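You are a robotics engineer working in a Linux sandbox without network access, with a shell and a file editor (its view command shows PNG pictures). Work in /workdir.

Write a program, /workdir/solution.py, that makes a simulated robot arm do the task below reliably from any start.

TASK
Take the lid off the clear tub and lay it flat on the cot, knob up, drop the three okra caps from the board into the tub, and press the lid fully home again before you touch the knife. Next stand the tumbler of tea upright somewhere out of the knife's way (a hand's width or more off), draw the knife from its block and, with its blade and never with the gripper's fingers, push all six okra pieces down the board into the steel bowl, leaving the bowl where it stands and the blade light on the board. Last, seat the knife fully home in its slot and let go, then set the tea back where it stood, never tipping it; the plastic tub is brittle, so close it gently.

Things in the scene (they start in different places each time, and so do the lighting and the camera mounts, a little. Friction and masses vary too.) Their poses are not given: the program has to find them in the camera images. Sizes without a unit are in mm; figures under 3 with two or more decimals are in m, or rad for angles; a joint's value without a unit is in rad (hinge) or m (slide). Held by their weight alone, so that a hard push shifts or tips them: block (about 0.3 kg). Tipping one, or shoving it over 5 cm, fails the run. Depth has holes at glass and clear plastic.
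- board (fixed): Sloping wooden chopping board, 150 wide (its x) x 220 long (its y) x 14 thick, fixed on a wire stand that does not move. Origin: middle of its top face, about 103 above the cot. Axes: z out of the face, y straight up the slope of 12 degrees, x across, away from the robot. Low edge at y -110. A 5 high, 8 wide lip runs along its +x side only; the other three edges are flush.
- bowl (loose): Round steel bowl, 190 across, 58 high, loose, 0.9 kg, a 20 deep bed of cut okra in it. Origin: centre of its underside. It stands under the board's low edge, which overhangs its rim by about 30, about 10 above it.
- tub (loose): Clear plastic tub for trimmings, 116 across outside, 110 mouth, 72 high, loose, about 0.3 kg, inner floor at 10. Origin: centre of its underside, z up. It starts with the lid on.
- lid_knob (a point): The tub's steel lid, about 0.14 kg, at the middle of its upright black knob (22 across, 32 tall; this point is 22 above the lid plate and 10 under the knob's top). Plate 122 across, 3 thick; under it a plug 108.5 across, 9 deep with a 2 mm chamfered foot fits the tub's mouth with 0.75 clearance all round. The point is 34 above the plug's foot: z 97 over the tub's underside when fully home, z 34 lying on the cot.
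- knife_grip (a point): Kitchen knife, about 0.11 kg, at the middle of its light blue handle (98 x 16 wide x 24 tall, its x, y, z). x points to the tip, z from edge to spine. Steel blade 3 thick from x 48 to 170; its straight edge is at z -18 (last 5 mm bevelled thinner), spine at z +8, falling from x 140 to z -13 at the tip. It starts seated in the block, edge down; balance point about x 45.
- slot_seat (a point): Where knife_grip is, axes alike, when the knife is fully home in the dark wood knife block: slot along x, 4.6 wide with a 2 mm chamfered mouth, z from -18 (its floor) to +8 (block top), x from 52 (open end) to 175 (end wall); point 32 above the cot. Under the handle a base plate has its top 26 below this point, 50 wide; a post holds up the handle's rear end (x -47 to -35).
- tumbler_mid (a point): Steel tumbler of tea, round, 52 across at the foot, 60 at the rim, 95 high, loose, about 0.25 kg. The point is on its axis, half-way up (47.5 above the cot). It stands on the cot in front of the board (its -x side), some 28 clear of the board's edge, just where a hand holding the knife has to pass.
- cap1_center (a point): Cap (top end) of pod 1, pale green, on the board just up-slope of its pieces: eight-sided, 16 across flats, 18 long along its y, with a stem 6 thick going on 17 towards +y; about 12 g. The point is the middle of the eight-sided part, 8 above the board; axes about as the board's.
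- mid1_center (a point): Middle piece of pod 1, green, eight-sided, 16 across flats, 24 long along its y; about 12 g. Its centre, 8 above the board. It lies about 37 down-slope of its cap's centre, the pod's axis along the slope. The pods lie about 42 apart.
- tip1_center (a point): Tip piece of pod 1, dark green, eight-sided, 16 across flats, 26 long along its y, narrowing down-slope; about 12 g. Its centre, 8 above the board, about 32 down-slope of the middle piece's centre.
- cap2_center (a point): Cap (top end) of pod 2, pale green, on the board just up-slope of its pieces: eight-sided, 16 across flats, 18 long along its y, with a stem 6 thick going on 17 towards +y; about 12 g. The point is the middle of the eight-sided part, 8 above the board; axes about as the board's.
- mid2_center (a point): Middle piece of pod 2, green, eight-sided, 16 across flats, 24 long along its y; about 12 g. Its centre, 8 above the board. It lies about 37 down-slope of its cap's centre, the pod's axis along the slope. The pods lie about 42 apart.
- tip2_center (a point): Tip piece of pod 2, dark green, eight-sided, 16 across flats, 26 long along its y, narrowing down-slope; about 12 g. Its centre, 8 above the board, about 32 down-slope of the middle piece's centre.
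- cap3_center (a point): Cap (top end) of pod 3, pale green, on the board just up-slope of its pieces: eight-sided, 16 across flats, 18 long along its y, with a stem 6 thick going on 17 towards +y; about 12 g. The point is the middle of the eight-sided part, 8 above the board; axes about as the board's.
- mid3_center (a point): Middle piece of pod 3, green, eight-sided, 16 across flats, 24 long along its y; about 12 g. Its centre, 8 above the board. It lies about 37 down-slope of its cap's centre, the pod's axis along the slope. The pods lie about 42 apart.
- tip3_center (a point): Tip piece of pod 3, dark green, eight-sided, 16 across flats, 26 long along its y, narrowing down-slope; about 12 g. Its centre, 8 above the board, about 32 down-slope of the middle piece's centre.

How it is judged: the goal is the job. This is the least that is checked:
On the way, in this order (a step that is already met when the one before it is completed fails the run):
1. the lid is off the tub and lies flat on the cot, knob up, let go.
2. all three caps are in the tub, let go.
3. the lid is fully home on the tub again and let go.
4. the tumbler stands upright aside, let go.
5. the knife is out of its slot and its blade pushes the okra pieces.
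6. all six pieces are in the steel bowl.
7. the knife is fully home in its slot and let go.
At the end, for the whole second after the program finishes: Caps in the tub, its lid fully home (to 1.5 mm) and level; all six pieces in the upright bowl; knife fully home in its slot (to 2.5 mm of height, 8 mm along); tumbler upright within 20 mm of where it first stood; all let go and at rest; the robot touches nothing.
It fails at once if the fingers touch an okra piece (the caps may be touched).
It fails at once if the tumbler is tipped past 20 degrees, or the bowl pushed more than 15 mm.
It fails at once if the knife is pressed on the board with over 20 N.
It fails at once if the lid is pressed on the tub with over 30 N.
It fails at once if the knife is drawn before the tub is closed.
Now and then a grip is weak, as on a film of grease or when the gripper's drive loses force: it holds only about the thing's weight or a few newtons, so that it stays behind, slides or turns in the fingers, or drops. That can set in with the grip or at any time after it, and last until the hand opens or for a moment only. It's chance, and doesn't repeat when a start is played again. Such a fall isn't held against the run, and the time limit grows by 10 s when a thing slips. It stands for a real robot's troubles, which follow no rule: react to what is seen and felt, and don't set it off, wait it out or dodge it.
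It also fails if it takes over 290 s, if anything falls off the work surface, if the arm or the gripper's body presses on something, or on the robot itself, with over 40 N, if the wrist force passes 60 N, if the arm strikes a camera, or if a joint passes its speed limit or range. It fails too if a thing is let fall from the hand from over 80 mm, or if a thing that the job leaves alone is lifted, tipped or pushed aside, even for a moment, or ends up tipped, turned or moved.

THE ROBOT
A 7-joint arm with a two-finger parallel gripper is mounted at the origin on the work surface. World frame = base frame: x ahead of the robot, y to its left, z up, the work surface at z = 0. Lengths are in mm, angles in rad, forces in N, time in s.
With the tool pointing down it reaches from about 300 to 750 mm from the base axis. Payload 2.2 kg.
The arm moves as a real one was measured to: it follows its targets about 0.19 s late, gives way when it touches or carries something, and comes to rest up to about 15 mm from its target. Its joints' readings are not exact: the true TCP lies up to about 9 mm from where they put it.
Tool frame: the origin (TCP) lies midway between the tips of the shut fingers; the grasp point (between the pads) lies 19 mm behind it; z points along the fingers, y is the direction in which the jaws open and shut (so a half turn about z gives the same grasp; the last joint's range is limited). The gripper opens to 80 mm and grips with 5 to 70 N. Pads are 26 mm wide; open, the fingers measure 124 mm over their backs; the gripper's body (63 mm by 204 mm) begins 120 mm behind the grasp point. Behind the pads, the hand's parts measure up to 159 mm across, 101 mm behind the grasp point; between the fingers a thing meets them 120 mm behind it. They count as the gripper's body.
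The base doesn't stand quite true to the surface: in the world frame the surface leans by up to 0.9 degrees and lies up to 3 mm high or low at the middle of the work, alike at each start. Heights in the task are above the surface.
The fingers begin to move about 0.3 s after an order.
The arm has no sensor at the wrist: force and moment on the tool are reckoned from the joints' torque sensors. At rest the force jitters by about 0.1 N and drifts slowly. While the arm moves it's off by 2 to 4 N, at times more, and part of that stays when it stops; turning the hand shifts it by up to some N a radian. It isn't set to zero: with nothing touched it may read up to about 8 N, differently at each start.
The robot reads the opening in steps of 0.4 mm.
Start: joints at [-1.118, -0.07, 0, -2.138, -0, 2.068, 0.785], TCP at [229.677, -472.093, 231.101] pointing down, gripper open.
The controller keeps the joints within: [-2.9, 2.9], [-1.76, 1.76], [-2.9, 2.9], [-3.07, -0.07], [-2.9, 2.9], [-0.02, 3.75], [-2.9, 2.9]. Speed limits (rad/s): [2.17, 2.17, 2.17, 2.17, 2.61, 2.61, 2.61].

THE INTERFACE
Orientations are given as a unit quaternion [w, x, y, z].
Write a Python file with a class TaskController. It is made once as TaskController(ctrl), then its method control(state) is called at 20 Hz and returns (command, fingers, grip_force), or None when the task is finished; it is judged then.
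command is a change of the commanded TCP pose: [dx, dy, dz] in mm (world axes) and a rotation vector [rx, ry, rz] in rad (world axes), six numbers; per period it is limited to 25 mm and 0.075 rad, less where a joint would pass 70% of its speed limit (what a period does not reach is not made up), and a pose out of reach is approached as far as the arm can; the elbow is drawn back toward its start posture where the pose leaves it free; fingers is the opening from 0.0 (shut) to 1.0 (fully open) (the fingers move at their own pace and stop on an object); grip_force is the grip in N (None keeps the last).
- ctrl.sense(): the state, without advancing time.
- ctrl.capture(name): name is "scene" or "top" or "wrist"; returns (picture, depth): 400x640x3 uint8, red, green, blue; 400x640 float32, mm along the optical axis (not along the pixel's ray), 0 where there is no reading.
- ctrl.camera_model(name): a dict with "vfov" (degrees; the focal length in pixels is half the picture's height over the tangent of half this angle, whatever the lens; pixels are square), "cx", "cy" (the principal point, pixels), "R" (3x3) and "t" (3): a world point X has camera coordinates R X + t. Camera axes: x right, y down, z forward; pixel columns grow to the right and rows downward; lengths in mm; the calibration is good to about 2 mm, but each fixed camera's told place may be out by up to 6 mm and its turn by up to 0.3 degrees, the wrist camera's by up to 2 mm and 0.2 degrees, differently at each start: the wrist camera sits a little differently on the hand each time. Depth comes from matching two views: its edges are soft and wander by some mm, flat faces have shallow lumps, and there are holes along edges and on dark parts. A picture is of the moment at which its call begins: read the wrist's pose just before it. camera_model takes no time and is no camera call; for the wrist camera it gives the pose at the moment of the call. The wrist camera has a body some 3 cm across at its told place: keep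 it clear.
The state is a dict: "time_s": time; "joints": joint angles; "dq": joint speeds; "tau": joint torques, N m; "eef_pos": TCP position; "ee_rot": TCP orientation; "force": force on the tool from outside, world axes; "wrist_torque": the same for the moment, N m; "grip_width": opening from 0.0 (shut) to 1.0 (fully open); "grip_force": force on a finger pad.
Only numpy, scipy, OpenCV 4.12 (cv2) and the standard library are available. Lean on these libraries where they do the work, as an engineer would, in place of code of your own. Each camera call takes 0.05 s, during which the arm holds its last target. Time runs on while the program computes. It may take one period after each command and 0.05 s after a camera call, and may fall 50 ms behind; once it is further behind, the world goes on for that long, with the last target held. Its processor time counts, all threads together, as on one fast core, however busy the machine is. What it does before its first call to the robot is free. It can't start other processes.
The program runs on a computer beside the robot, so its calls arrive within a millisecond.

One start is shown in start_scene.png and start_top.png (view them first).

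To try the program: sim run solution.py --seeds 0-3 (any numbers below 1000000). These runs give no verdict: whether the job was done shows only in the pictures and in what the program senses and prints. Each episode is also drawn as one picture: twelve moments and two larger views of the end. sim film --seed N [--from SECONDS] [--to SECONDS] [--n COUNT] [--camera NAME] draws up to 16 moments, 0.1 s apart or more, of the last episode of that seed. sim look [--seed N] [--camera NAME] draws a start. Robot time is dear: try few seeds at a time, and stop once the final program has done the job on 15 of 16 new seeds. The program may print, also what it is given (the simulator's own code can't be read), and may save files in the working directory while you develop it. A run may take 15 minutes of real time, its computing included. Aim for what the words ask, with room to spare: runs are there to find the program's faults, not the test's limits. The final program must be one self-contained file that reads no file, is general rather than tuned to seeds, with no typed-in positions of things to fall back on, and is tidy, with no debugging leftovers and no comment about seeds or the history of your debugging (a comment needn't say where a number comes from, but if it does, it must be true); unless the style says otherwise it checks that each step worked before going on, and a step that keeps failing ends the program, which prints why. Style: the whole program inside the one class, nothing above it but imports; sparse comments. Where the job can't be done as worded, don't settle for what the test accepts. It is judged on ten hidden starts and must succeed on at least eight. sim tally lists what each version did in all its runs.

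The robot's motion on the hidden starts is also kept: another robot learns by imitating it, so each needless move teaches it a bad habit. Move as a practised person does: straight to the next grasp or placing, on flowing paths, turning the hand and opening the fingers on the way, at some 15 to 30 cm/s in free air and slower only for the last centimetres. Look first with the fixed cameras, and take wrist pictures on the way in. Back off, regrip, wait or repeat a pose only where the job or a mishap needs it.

View /workdir/start_scene.png

View /workdir/start_top.png

```bash
cd /workdir; ls -la; sim --help; sim run --help; sim film --help; sim look --help; nproc; python3 -c "import numpy,scipy,cv2;print(numpy.__version__,scipy.__version__,cv2.__version__)"
```

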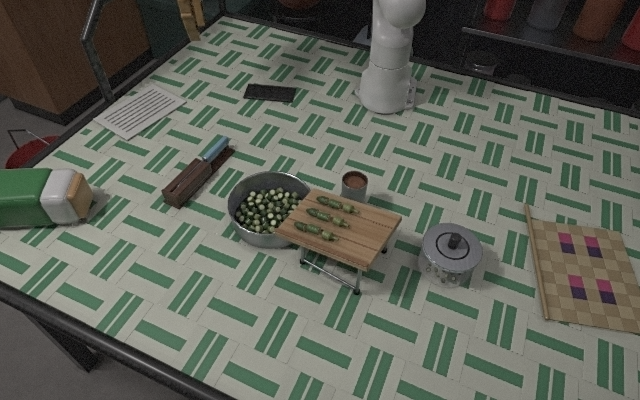

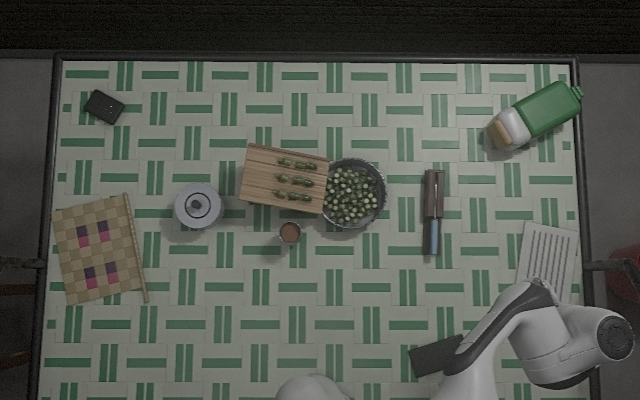

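```text
total 780
drwxr-xr-x  3 agent agent   4096 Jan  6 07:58 .
drwxr-xr-x 23 root  root    4096 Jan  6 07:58 ..
drwxr-xr-x  2 agent agent   4096 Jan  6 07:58 pics
-rw-r--r--  1 agent agent 434150 Jan  1  1970 start_scene.png
-rw-r--r--  1 agent agent 350438 Jan  1  1970 start_top.png
usage: sim [-h] {run,look,film,tally} ...

positional arguments:
  {run,look,film,tally}

options:
  -h, --help            show this help message and exit
usage: sim run [-h] [--seeds SEEDS] [--film] program

positional arguments:
  program

options:
  -h, --help     show this help message and exit
  --seeds SEEDS
  --film
usage: sim film [-h] [--seed SEED] [--from START] [--to STOP] [--n N]
                [--camera CAMERA]

options:
  -h, --help       show this help message and exit
  --seed SEED
  --from START
  --to STOP
  --n N
  --camera CAMERA
usage: sim look [-h] [--seed SEED] [--camera CAMERA]

options:
  -h, --help       show this help message and exit
  --seed SEED
  --camera CAMERA
4
2.3.5 1.16.1 4.12.0
```

```bash
cd /workdir; mkdir -p dev data; cat > dev/grab.py <<'E'
import numpy as np, pickle, time, os
class TaskController:
    def __init__(s, ctrl):
        s.c=ctrl
        d={}
        for n in ("top","scene","wrist"):
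            st=ctrl.sense(); m=ctrl.camera_model(n); im,dp=ctrl.capture(n)
            d[n]=(im,dp,m,st)
        for n in ("top","scene"):
            d[n+"2"]=ctrl.capture(n)
        k=len([f for f in os.listdir('/workdir/data') if f.startswith('start')])
        pickle.dump(d,open('/workdir/data/start%d.pkl'%k,'wb'))
        print(k, st); 
        for n in ("top","scene","wrist"): print(n,d[n][2])
    def control(s, st): return None
E
sim run dev/grab.py --seeds 0; ls data pics; sim tally
```

```text
seed 0: ran (1.55 s)
  peaks (forces smoothed over 0.04 s; joint_speed as a share of its limit): {'wrist_N': 0.09, 'joint_speed': 0.0}
  printed:
    0 {'time_s': 0.1, 'joints': array([-1.11801692e+00, -7.00501909e-02, -1.25041291e-05, -2.14054717e+00,
            5.67655551e-06,  2.06766218e+00,  7.85008454e-01]), 'dq': array([ 2.65748688e-04, -5.79026391e-05,  8.73498059e-05,  1.07138315e-04,
           -1.26724614e-03, -8.23128667e-05, -5.67575627e-04]), 'tau': array([ -2.17667991, -31.00329831,  -2.25005225,  25.78939391,
             0.10698254,   3.34687515,   0.19831705]), 'eef_pos': array([ 229.1718656 , -471.0860894 ,  229.86509074]), 'ee_rot': array([-7.54199085e-04,  8.47774268e-01, -5.30355336e-01, -1.20008924e-03]), 'force': array([ 2.50160115,  2.8228169 , -4.89322721]), 'wrist_torque': array([ 0.43509726, -0.18744784,  0.10970974]), 'grip_force': 0.0, 'grip_width': 0.9984968944099379}
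    top {'vfov': 40.382063618995666, 'cx': 321.1185602640999, 'cy': 201.5000200027916, 'R': array([[ 0.01091584, -0.99990359,  0.00858255],
           [-0.98633951, -0.01217779, -0.16427441],
           [ 0.16436309, -0.00667211, -0.98637734]]), 't': array([ -13.13272609,  535.85840497, 1439.39931877])}
    scene {'vfov': 48.34320119552193, 'cx': 318.35196095385965, 'cy': 194.6596458484952, 'R': array([[-0.40589385,  0.91390708, -0.00490291],
           [ 0.68212166,  0.29937181, -0.66714808],
           [-0.60824356, -0.27413568, -0.74490899]]), 't': array([ 220.91027925, -293.98987444, 1384.70523703])}
    wrist {'vfov': 71.31391194101464, 'cx': 320.78916124646236, 'cy': 204.01571525025116, 'R': array([[-0.89890823, -0.43813563, -0.00107725],
           [-0.42479442,  0.8709291 ,  0.24704698],
           [-0.10730187,  0.22253017, -0.96900291]]), 't': array([ 23.78220847, 475.70185739, 548.46054149])}
1 run
data:
start0.pkl

pics:
version 1, dev/grab.py: 1 runs, on seeds 0; peak wrist force 0 N, highest fall 0 mm, largest shift of a thing to be left alone 0 mm
The program as it stands hasn't run.
```

```bash
cd /workdir; sed -i 's/^        print(k, st); /        print(k)/; /for n in ("top","scene","wrist"): print/d' dev/grab.py; for i in 1 2 3 4 5 6 7; do sim run dev/grab.py --seeds $i | tail -2|head -1; done; ls data pics
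cat > dev/v.py <<'E'
import pickle,numpy as np,cv2
ims=[];sc=[]
for k in range(8):
    d=pickle.load(open(f'data/start{k}.pkl','rb'))
    ims.append(d['top'][0]); sc.append(d['scene'][0])
    for n in ('top','scene','wrist'):
        m=d[n][2]; p=-m['R'].T@m['t']
        if n=='wrist':
            from scipy.spatial.transform import Rotation as R
            st=d[n][3]; q=st['ee_rot']; Re=R.from_quat(q,scalar_first=True).as_matrix()
            print(k,n,Re.T@(p-st['eef_pos']),(Re.T@m['R'].T).round(3).tolist(),m['vfov'])
        else: print(k,n,p.round(),m['vfov'])
cv2.imwrite('pics/tops.png',np.vstack([np.hstack(ims[i:i+2]) for i in range(0,8,2)])[...,::-1])
cv2.imwrite('pics/scs.png',np.vstack([np.hstack(sc[i:i+2]) for i in range(0,8,2)])[...,::-1])
E
python3 dev/v.py
```

```text
    1
    2
    3
    4
    5
    6
    7
data:
start0.pkl
start1.pkl
start2.pkl
start3.pkl
start4.pkl
start5.pkl
start6.pkl
start7.pkl

pics:
0 top [ 292.    3. 1508.] 40.382063618995666
0 scene [1132.  266.  836.] 48.34320119552193
0 wrist [  72.04009279  -23.78821572 -184.30450303] [[0.001, -0.97, -0.244], [1.0, 0.001, -0.001], [0.001, -0.244, 0.97]] 71.31391194101464
1 top [ 292.   24. 1490.] 40.382063618995666
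1 scene [1117.  286.  837.] 48.34320119552193
1 wrist [  72.04094619  -23.75732039 -184.29202647] [[0.001, -0.97, -0.244], [1.0, 0.001, -0.001], [0.001, -0.244, 0.97]] 71.31391194101464
2 top [ 289.   -5. 1491.] 40.382063618995666
2 scene [1105.  292.  830.] 48.34320119552193
2 wrist [  72.03445081  -23.77575604 -184.29002433] [[0.001, -0.97, -0.244], [1.0, 0.001, -0.001], [0.001, -0.244, 0.97]] 71.31391194101464
3 top [ 318.   -8. 1524.] 40.382063618995666
3 scene [1122.  292.  831.] 48.34320119552193
3 wrist [  72.03403244  -23.78531757 -184.27921431] [[0.001, -0.97, -0.244], [1.0, 0.001, -0.001], [0.001, -0.244, 0.97]] 71.31391194101464
4 top [ 308.   -5. 1514.] 40.382063618995666
4 scene [1146.  282.  826.] 48.34320119552193
4 wrist [  72.04012365  -23.77543181 -184.29408374] [[0.001, -0.97, -0.244], [1.0, 0.001, -0.001], [0.001, -0.244, 0.97]] 71.31391194101464
5 top [ 295.    3. 1521.] 40.382063618995666
5 scene [1145.  287.  833.] 48.34320119552193
5 wrist [  72.04301799  -23.76533837 -184.30529636] [[0.001, -0.97, -0.244], [1.0, 0.001, -0.001], [0.001, -0.244, 0.97]] 71.31391194101464
6 top [ 287.    7. 1488.] 40.382063618995666
6 scene [1134.  294.  841.] 48.34320119552193
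6 wrist [  72.03779662  -23.77947662 -184.29145799] [[0.001, -0.97, -0.244], [1.0, 0.001, -0.001], [0.001, -0.244, 0.97]] 71.31391194101464
7 top [ 276.    3. 1498.] 40.382063618995666
7 scene [1108.  272.  811.] 48.34320119552193
7 wrist [  72.04178451  -23.78315439 -184.29039724] [[0.001, -0.97, -0.244], [1.0, 0.001, -0.001], [0.001, -0.244, 0.97]] 71.31391194101464
```

View /workdir/pics/tops.png

View /workdir/pics/scs.png

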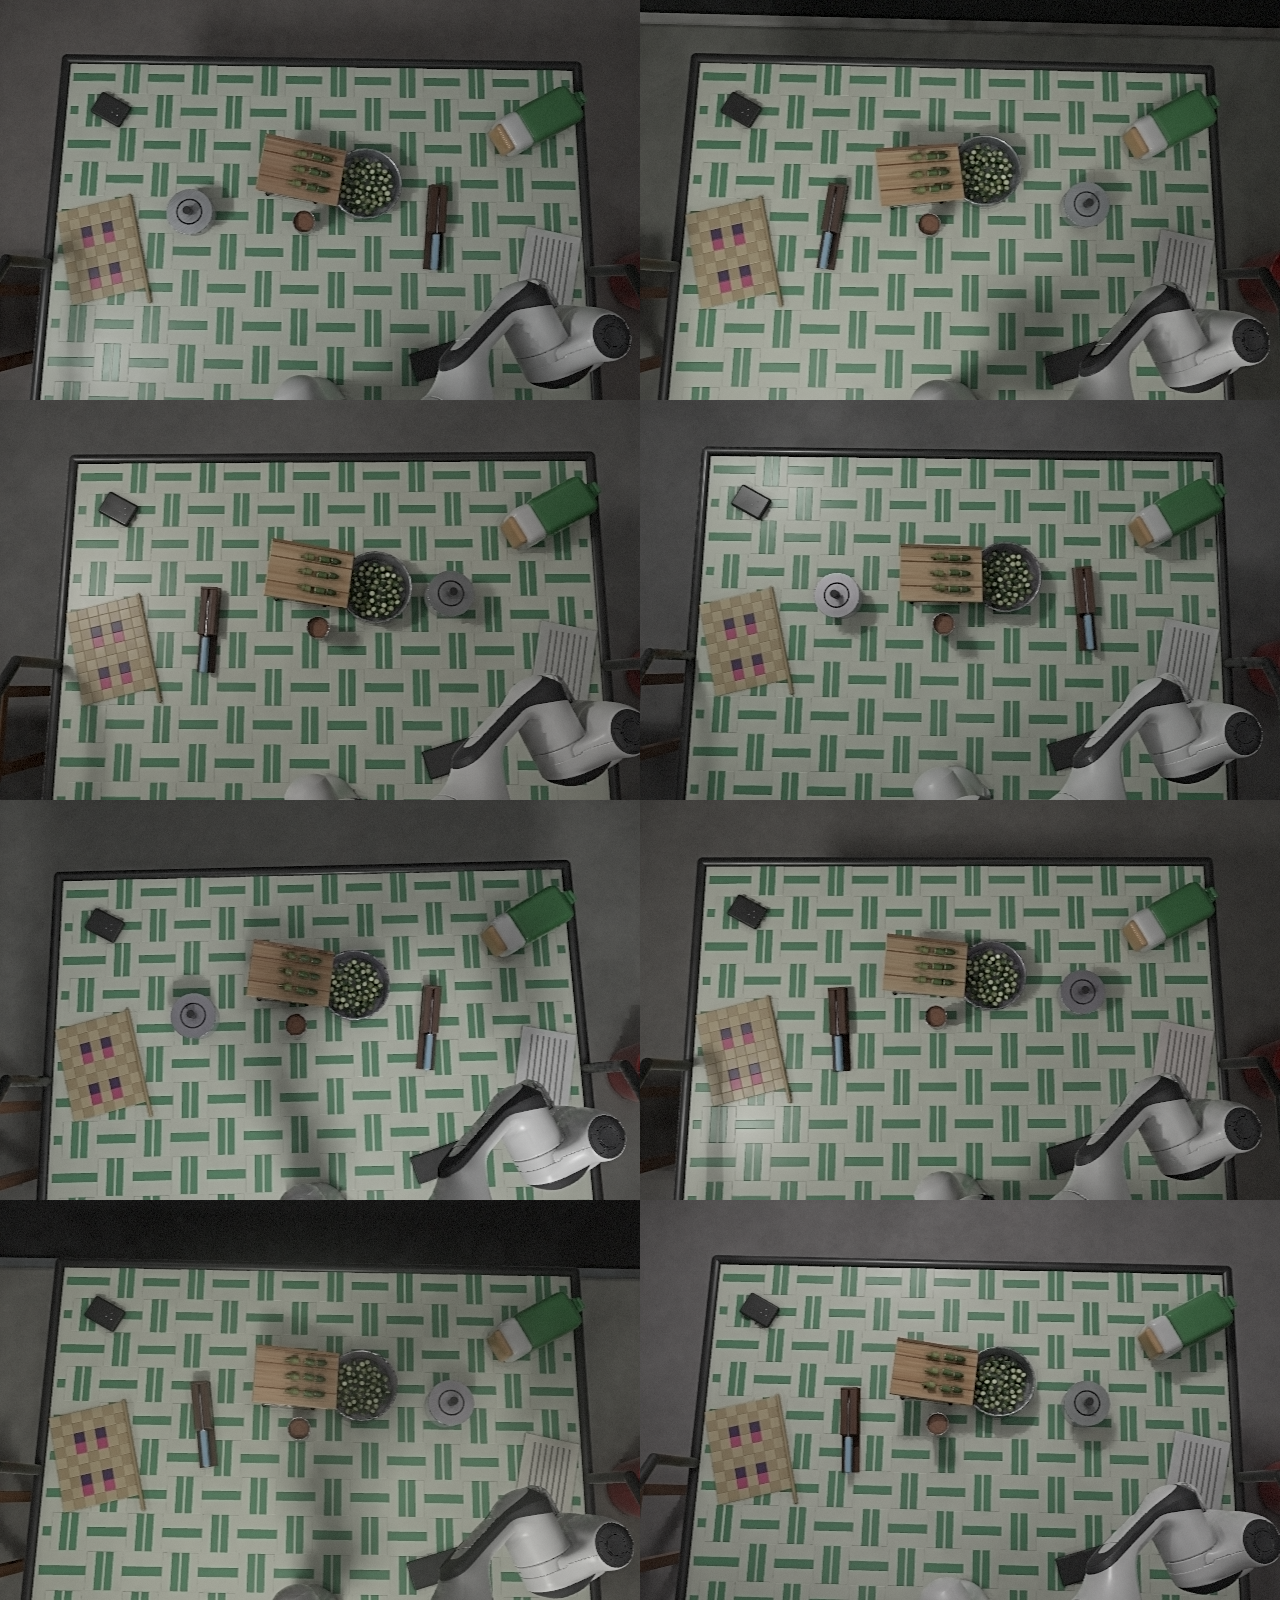

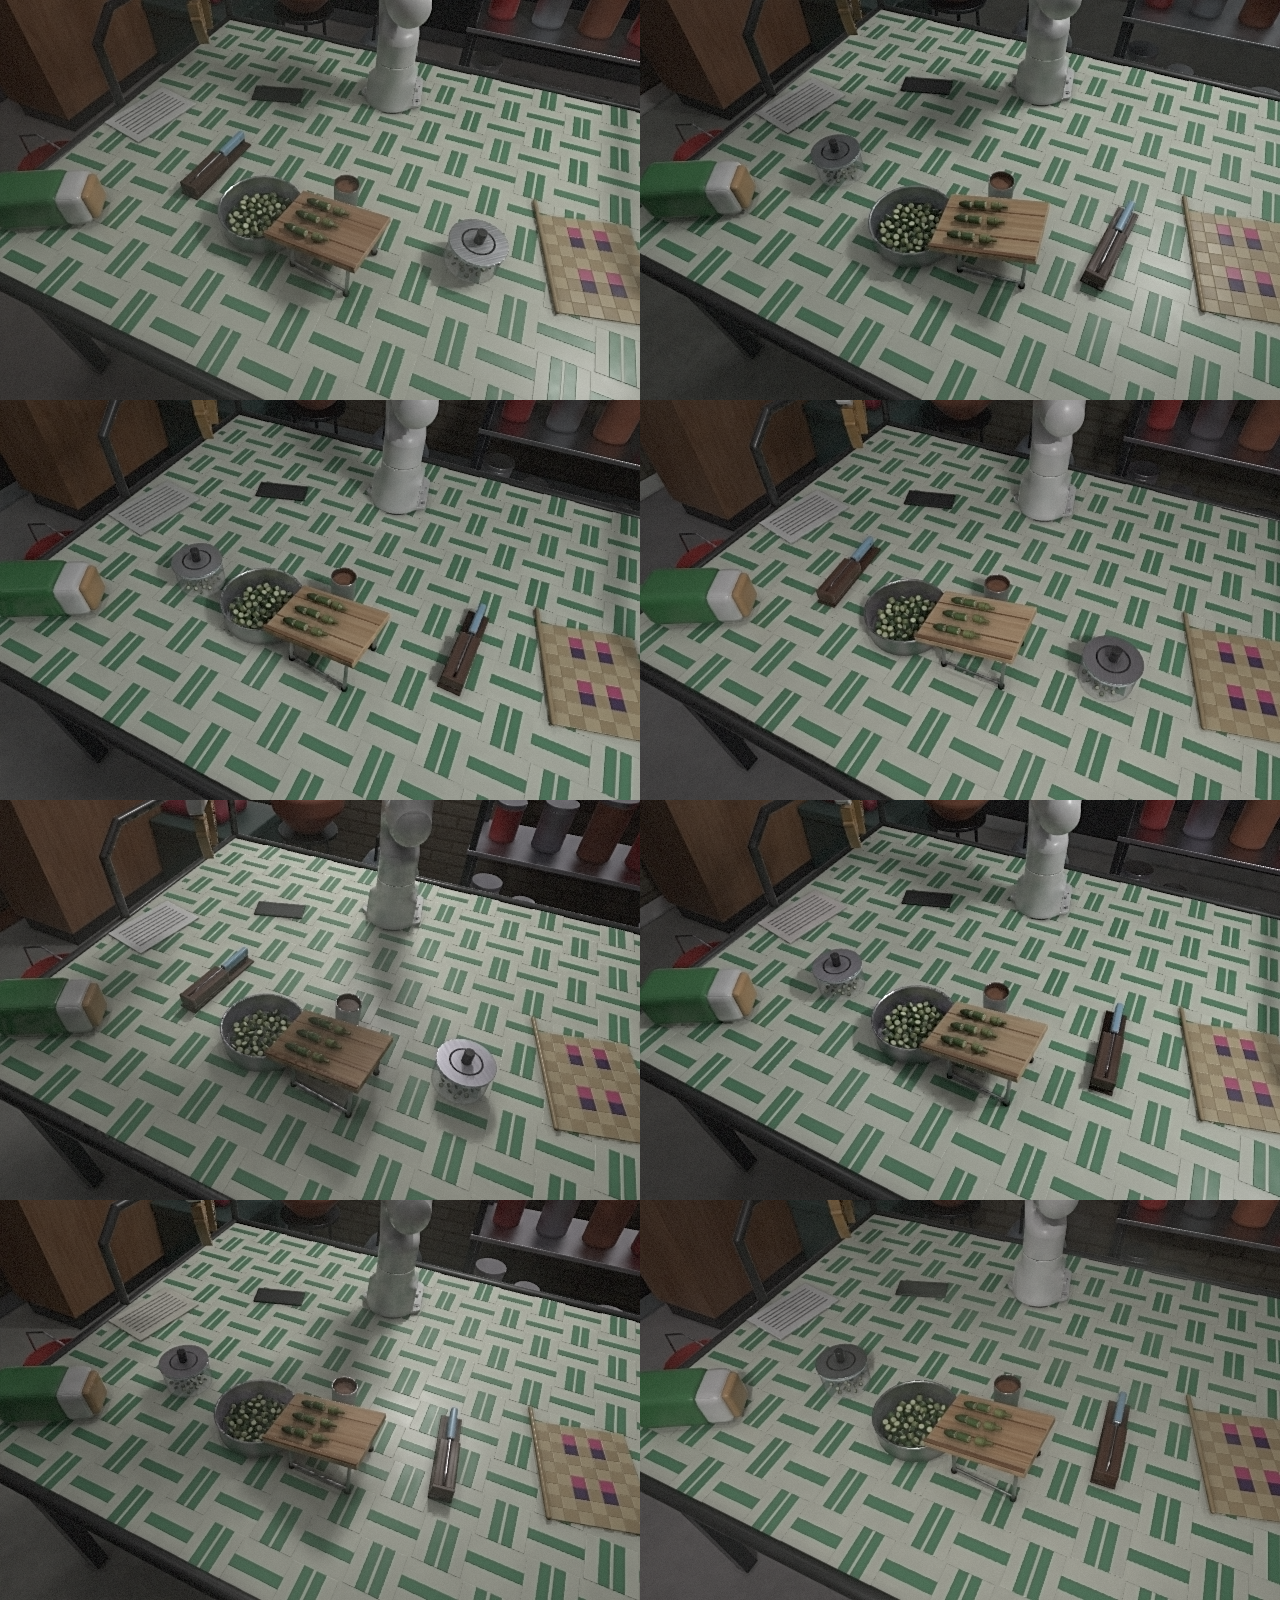

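```bash
cd /workdir; cat > dev/u.py <<'E'
import pickle,numpy as np,cv2
from scipy.spatial.transform import Rotation as Rot
def cloud(dp,m):
    f=200/np.tan(np.radians(m['vfov'])/2)
    v,u=np.mgrid[:400,:640]
    P=np.stack([(u-m['cx'])/f*dp,(v-m['cy'])/f*dp,dp],-1)
    return (P-m['t'])@m['R']
def zc(P,dp,lo=-10,hi=140):
    c=cv2.applyColorMap(np.clip((P[...,2]-lo)/(hi-lo)*255,0,255).astype(np.uint8),cv2.COLORMAP_TURBO); c[dp==0]=255; return c
E
cat > dev/v.py <<'E'
from u import *
rows=[]
for k in (0,6):
    d=pickle.load(open(f'data/start{k}.pkl','rb'))
    for n,sl in (('top',np.s_[120:290,150:490]),('scene',np.s_[130:300,160:500])):
        im,dp,m,_=d[n]; P=cloud(dp,m)
        rows.append(cv2.resize(np.hstack([im[sl][...,::-1],zc(P,dp)[sl]]),None,fx=2.5,fy=2.5,interpolation=cv2.INTER_NEAREST))
cv2.imwrite('pics/a.png',np.vstack(rows))
for k in range(8):
    d=pickle.load(open(f'data/start{k}.pkl','rb'))
    for n in ('top','scene','wrist'):
        im,dp,m,_=d[n]; P=cloud(dp,m)
        ok=(dp>0)&(abs(P[...,2])<25)&(P[...,0]>200)&(P[...,0]<800)&(abs(P[...,1])<(500 if n!='wrist' else 700))
        Q=P[ok]
        for i in range(5):
            A=np.c_[Q[:,0]-500,Q[:,1],np.ones(len(Q))]; c=np.linalg.lstsq(A,Q[:,2],rcond=None)[0]; r=Q[:,2]-A@c; Q=Q[abs(r)<2.5*r.std()]
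        print(k,n,c.round(4),r.std())
d=pickle.load(open(f'data/start0.pkl','rb'))
im,dp,m,_=d['wrist']
cv2.imwrite('pics/b.png',np.hstack([im[...,::-1],zc(cloud(dp,m),dp,-10,300)]))
E
python3 dev/v.py
```

View /workdir/pics/a.png

View /workdir/pics/b.png

```text
0 top [ 1.0500e-02 -9.0000e-03  9.5552e+00] 4.111312861826885
0 scene [ 0.01   -0.0043  0.1832] 2.144187337822002
0 wrist [-1.8000e-03 -2.3600e-02 -3.2683e+00] 1.966418511540508
1 top [ 0.0125 -0.004  -3.911 ] 4.074446157065956
1 scene [ 0.0138 -0.0058 -2.6828] 2.1690390258502923
1 wrist [-3.4000e-03 -2.3900e-02 -6.2817e+00] 1.9136150404071262
2 top [ 1.41000e-02 -4.70000e-03  1.00938e+01] 4.152980361388356
2 scene [ 0.0105 -0.0044  2.3175] 2.155386103502515
2 wrist [-5.400e-03 -2.720e-02 -5.662e+00] 1.962019428932352
3 top [ 0.0098 -0.0122  9.5048] 4.213905126988468
3 scene [ 0.0121 -0.0091  4.4617] 2.1914241747412144
3 wrist [-2.9000e-03 -2.4200e-02 -5.0801e+00] 1.9819875989940754
4 top [ 0.0119 -0.0062 -5.4099] 4.356488599313656
4 scene [ 0.0088 -0.0082  7.915 ] 2.1699767339330003
4 wrist [-3.90e-03 -2.38e-02 -6.34e+00] 1.955023316858193
5 top [ 1.1500e-02 -8.2000e-03 -8.5014e+00] 4.370084790976979
5 scene [ 0.0101 -0.0098  9.2067] 2.2908524268286867
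5 wrist [-4.100e-03 -2.540e-02 -6.594e+00] 1.9185746190782387
6 top [ 0.0145 -0.0099 -1.2712] 4.243729137418092
6 scene [ 0.0135 -0.006   4.2601] 2.219295631720887
6 wrist [-3.3000e-03 -2.4100e-02 -5.7813e+00] 1.9684443971696282
7 top [ 0.0163 -0.008   1.9401] 4.129291948456596
7 scene [ 0.0089 -0.007   4.182 ] 2.097362423271286
7 wrist [-0.0054 -0.024  -3.1563] 1.9158570676413536
```

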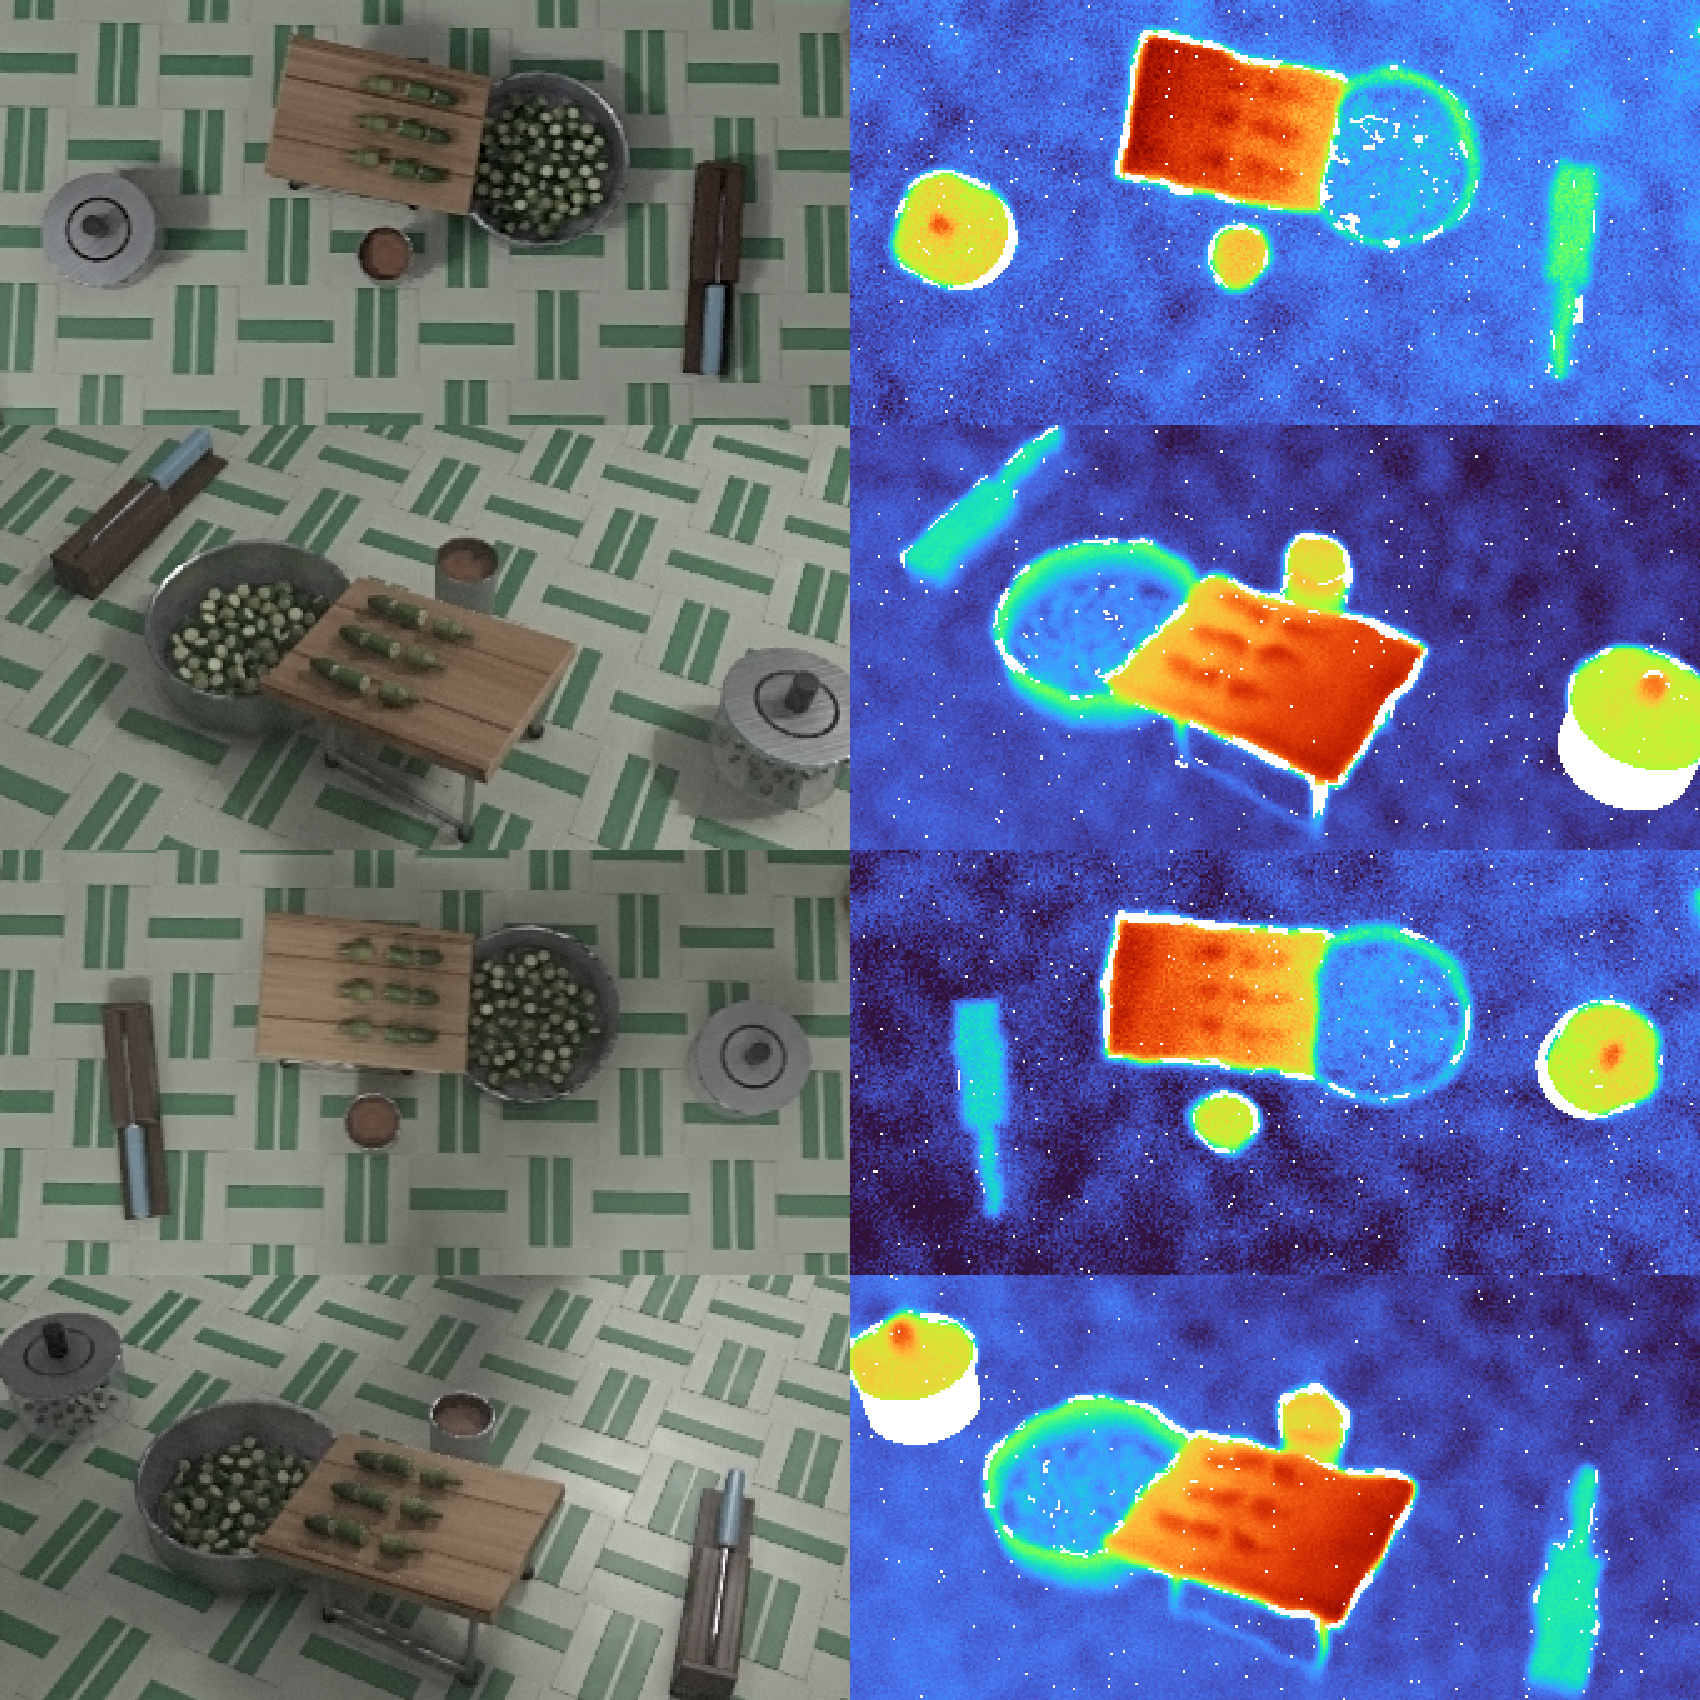

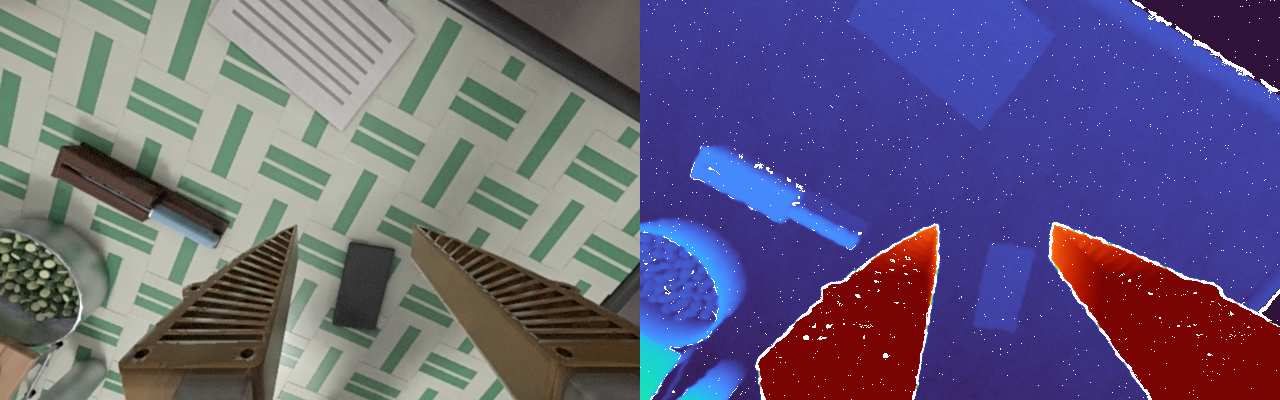

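```bash
cd /workdir; cat > dev/v.py <<'E'
from u import *
import time
def plane(Q):
    for i in range(5):
        A=np.c_[Q[:,:2],np.ones(len(Q))]; c=np.linalg.lstsq(A,Q[:,2],rcond=None)[0]; r=Q[:,2]-A@c; Q=Q[abs(r)<2.5*r.std()]
    return c
for k in range(8):
    d=pickle.load(open(f'data/start{k}.pkl','rb'))
    im,dp,m,_=d['top']; P=cloud(dp,m)
    reach=np.hypot(P[...,0],P[...,1])
    ok=(dp>0)&(reach>250)&(reach<800)&(P[...,0]>150)
    c=plane(P[ok&(abs(P[...,2])<30)][::7])
    h=P[...,2]-P[...,:2]@c[:2]-c[2]
    mask=(ok&(h>22)&(h<160)).astype(np.uint8)
    f=im.astype(float)
    for name,mk in (('hi',ok&(h>62)&(h<150)),('lo',ok&(h>24)&(h<56))):
        mk=cv2.morphologyEx(cv2.morphologyEx(mk.astype(np.uint8),cv2.MORPH_CLOSE,np.ones((2,2))),cv2.MORPH_OPEN,np.ones((3,3)))
        n,lab,stt,_=cv2.connectedComponentsWithStats(mk)
        for i in range(1,n):
            if stt[i,4]<100: continue
            s=(lab==i)&(dp>0)
            r=cv2.minAreaRect(P[s][:,:2].astype(np.float32))
            print(k,name,np.round(r[0]),np.round(r[1]),round(r[2]),stt[i,4],np.median(h[s]).round(),np.median(f[s],0))
# lens check: straightness of cot edge / plane residuals in wrist
d=pickle.load(open(f'data/start0.pkl','rb'))
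im,dp,m,_=d['wrist']; P=cloud(dp,m)
c=plane(P[(dp>0)&(abs(P[...,2])<25)]); h=P[...,2]-P[...,:2]@c[:2]-c[2]
P[...,2]=h
cv2.imwrite('pics/b.png',cv2.resize(np.hstack([im[...,::-1],zc(P,dp,-8,8)]),None,fx=1.5,fy=1.5))
E
python3 dev/v.py
```

View /workdir/pics/b.png

```text
0 hi [613.  41.] [220. 152.] 82 4430 104.0 [106.  88.  70.]
0 hi [495. 338.] [114. 103.] 64 1407 73.0 [112. 114. 116.]
0 hi [471.  30.] [55. 48.] 1 341 76.0 [91. 69. 57.]
0 lo [ 626. -173.] [193.  90.] 43 452 32.0 [67.  69.5 70. ]
0 lo [ 467. -327.] [ 52. 228.] 86 991 36.0 [52. 41. 36.]
1 hi [605.  94.] [155. 220.] 8 4546 103.0 [128. 109.  85.]
1 hi [ 532. -349.] [104. 123.] 6 1336 73.0 [100. 102. 103.]
1 hi [469.  68.] [50. 56.] 16 361 80.0 [97. 74. 60.]
1 lo [ 679. -110.] [193.  92.] 61 510 34.0 [62. 65. 64.]
1 lo [473. 338.] [ 55. 223.] 81 1151 37.0 [66. 57. 51.]
2 hi [601.  48.] [219. 160.] 82 4614 103.0 [115.  97.  75.]
2 hi [ 546. -322.] [113. 121.] 6 1564 74.0 [80. 81. 80.]
2 hi [454.  27.] [44. 55.] 49 320 77.0 [81. 61. 50.]
2 lo [ 623. -168.] [191.  77.] 52 512 35.0 [66. 67. 66.]
2 lo [452. 330.] [ 53. 226.] 82 1022 37.0 [72. 64. 58.]
3 hi [582.  39.] [219. 153.] 89 4475 104.0 [122. 106.  85.]
3 hi [519. 317.] [111. 110.] 47 1399 73.0 [138. 137. 139.]
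3 hi [448.  27.] [48. 45.] 1 282 77.0 [86. 66. 56.]
3 lo [ 632. -188.] [181.  70.] 43 372 34.0 [60. 60. 61.]
3 lo [ 506. -359.] [222.  57.] 2 1032 37.0 [60. 50. 44.]
4 hi [627.  61.] [222. 158.] 81 4416 102.0 [91. 76. 60.]
4 hi [517. 327.] [108. 113.] 29 1386 75.0 [105. 105. 110.]
4 hi [483.  52.] [57. 56.] 1 390 79.0 [66. 49. 40.]
4 lo [ 666. -144.] [159.  60.] 64 378 35.0 [55. 56. 59.]
4 lo [ 473. -321.] [ 50. 228.] 87 896 34.0 [78. 65. 59.]
5 hi [623.  77.] [229. 154.] 86 4347 104.0 [119. 104.  84.]
5 hi [ 550. -350.] [110. 120.] 7 1349 73.0 [85. 84. 87.]
5 hi [487.  52.] [46. 49.] 7 296 79.0 [90. 67. 55.]
5 lo [ 675. -153.] [123.  36.] 54 234 35.0 [62. 60. 64.]
5 lo [462. 323.] [221.  46.] 6 978 36.0 [65. 53. 47.]
6 hi [609.  47.] [220. 152.] 87 4446 105.0 [117. 101.  81.]
6 hi [ 550. -366.] [103. 126.] 21 1389 73.0 [107. 106. 107.]
6 hi [474.  39.] [47. 55.] 1 350 76.0 [90. 72. 60.]
6 lo [ 663. -155.] [169.  60.] 72 437 36.0 [64. 63. 62.]
6 lo [492. 296.] [230.  48.] 10 1074 36.0 [75. 66. 58.]
7 hi [613.  83.] [219. 155.] 86 4499 106.0 [124. 103.  80.]
7 hi [ 539. -323.] [113. 120.] 13 1469 75.0 [100. 101. 101.]
7 hi [471.  65.] [51. 54.] 51 338 76.0 [89. 71. 61.]
7 lo [ 650. -134.] [189.  75.] 54 454 34.0 [50. 53. 50.]
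7 lo [461. 310.] [239.  43.] 4 951 33.0 [68. 54. 47.]
```

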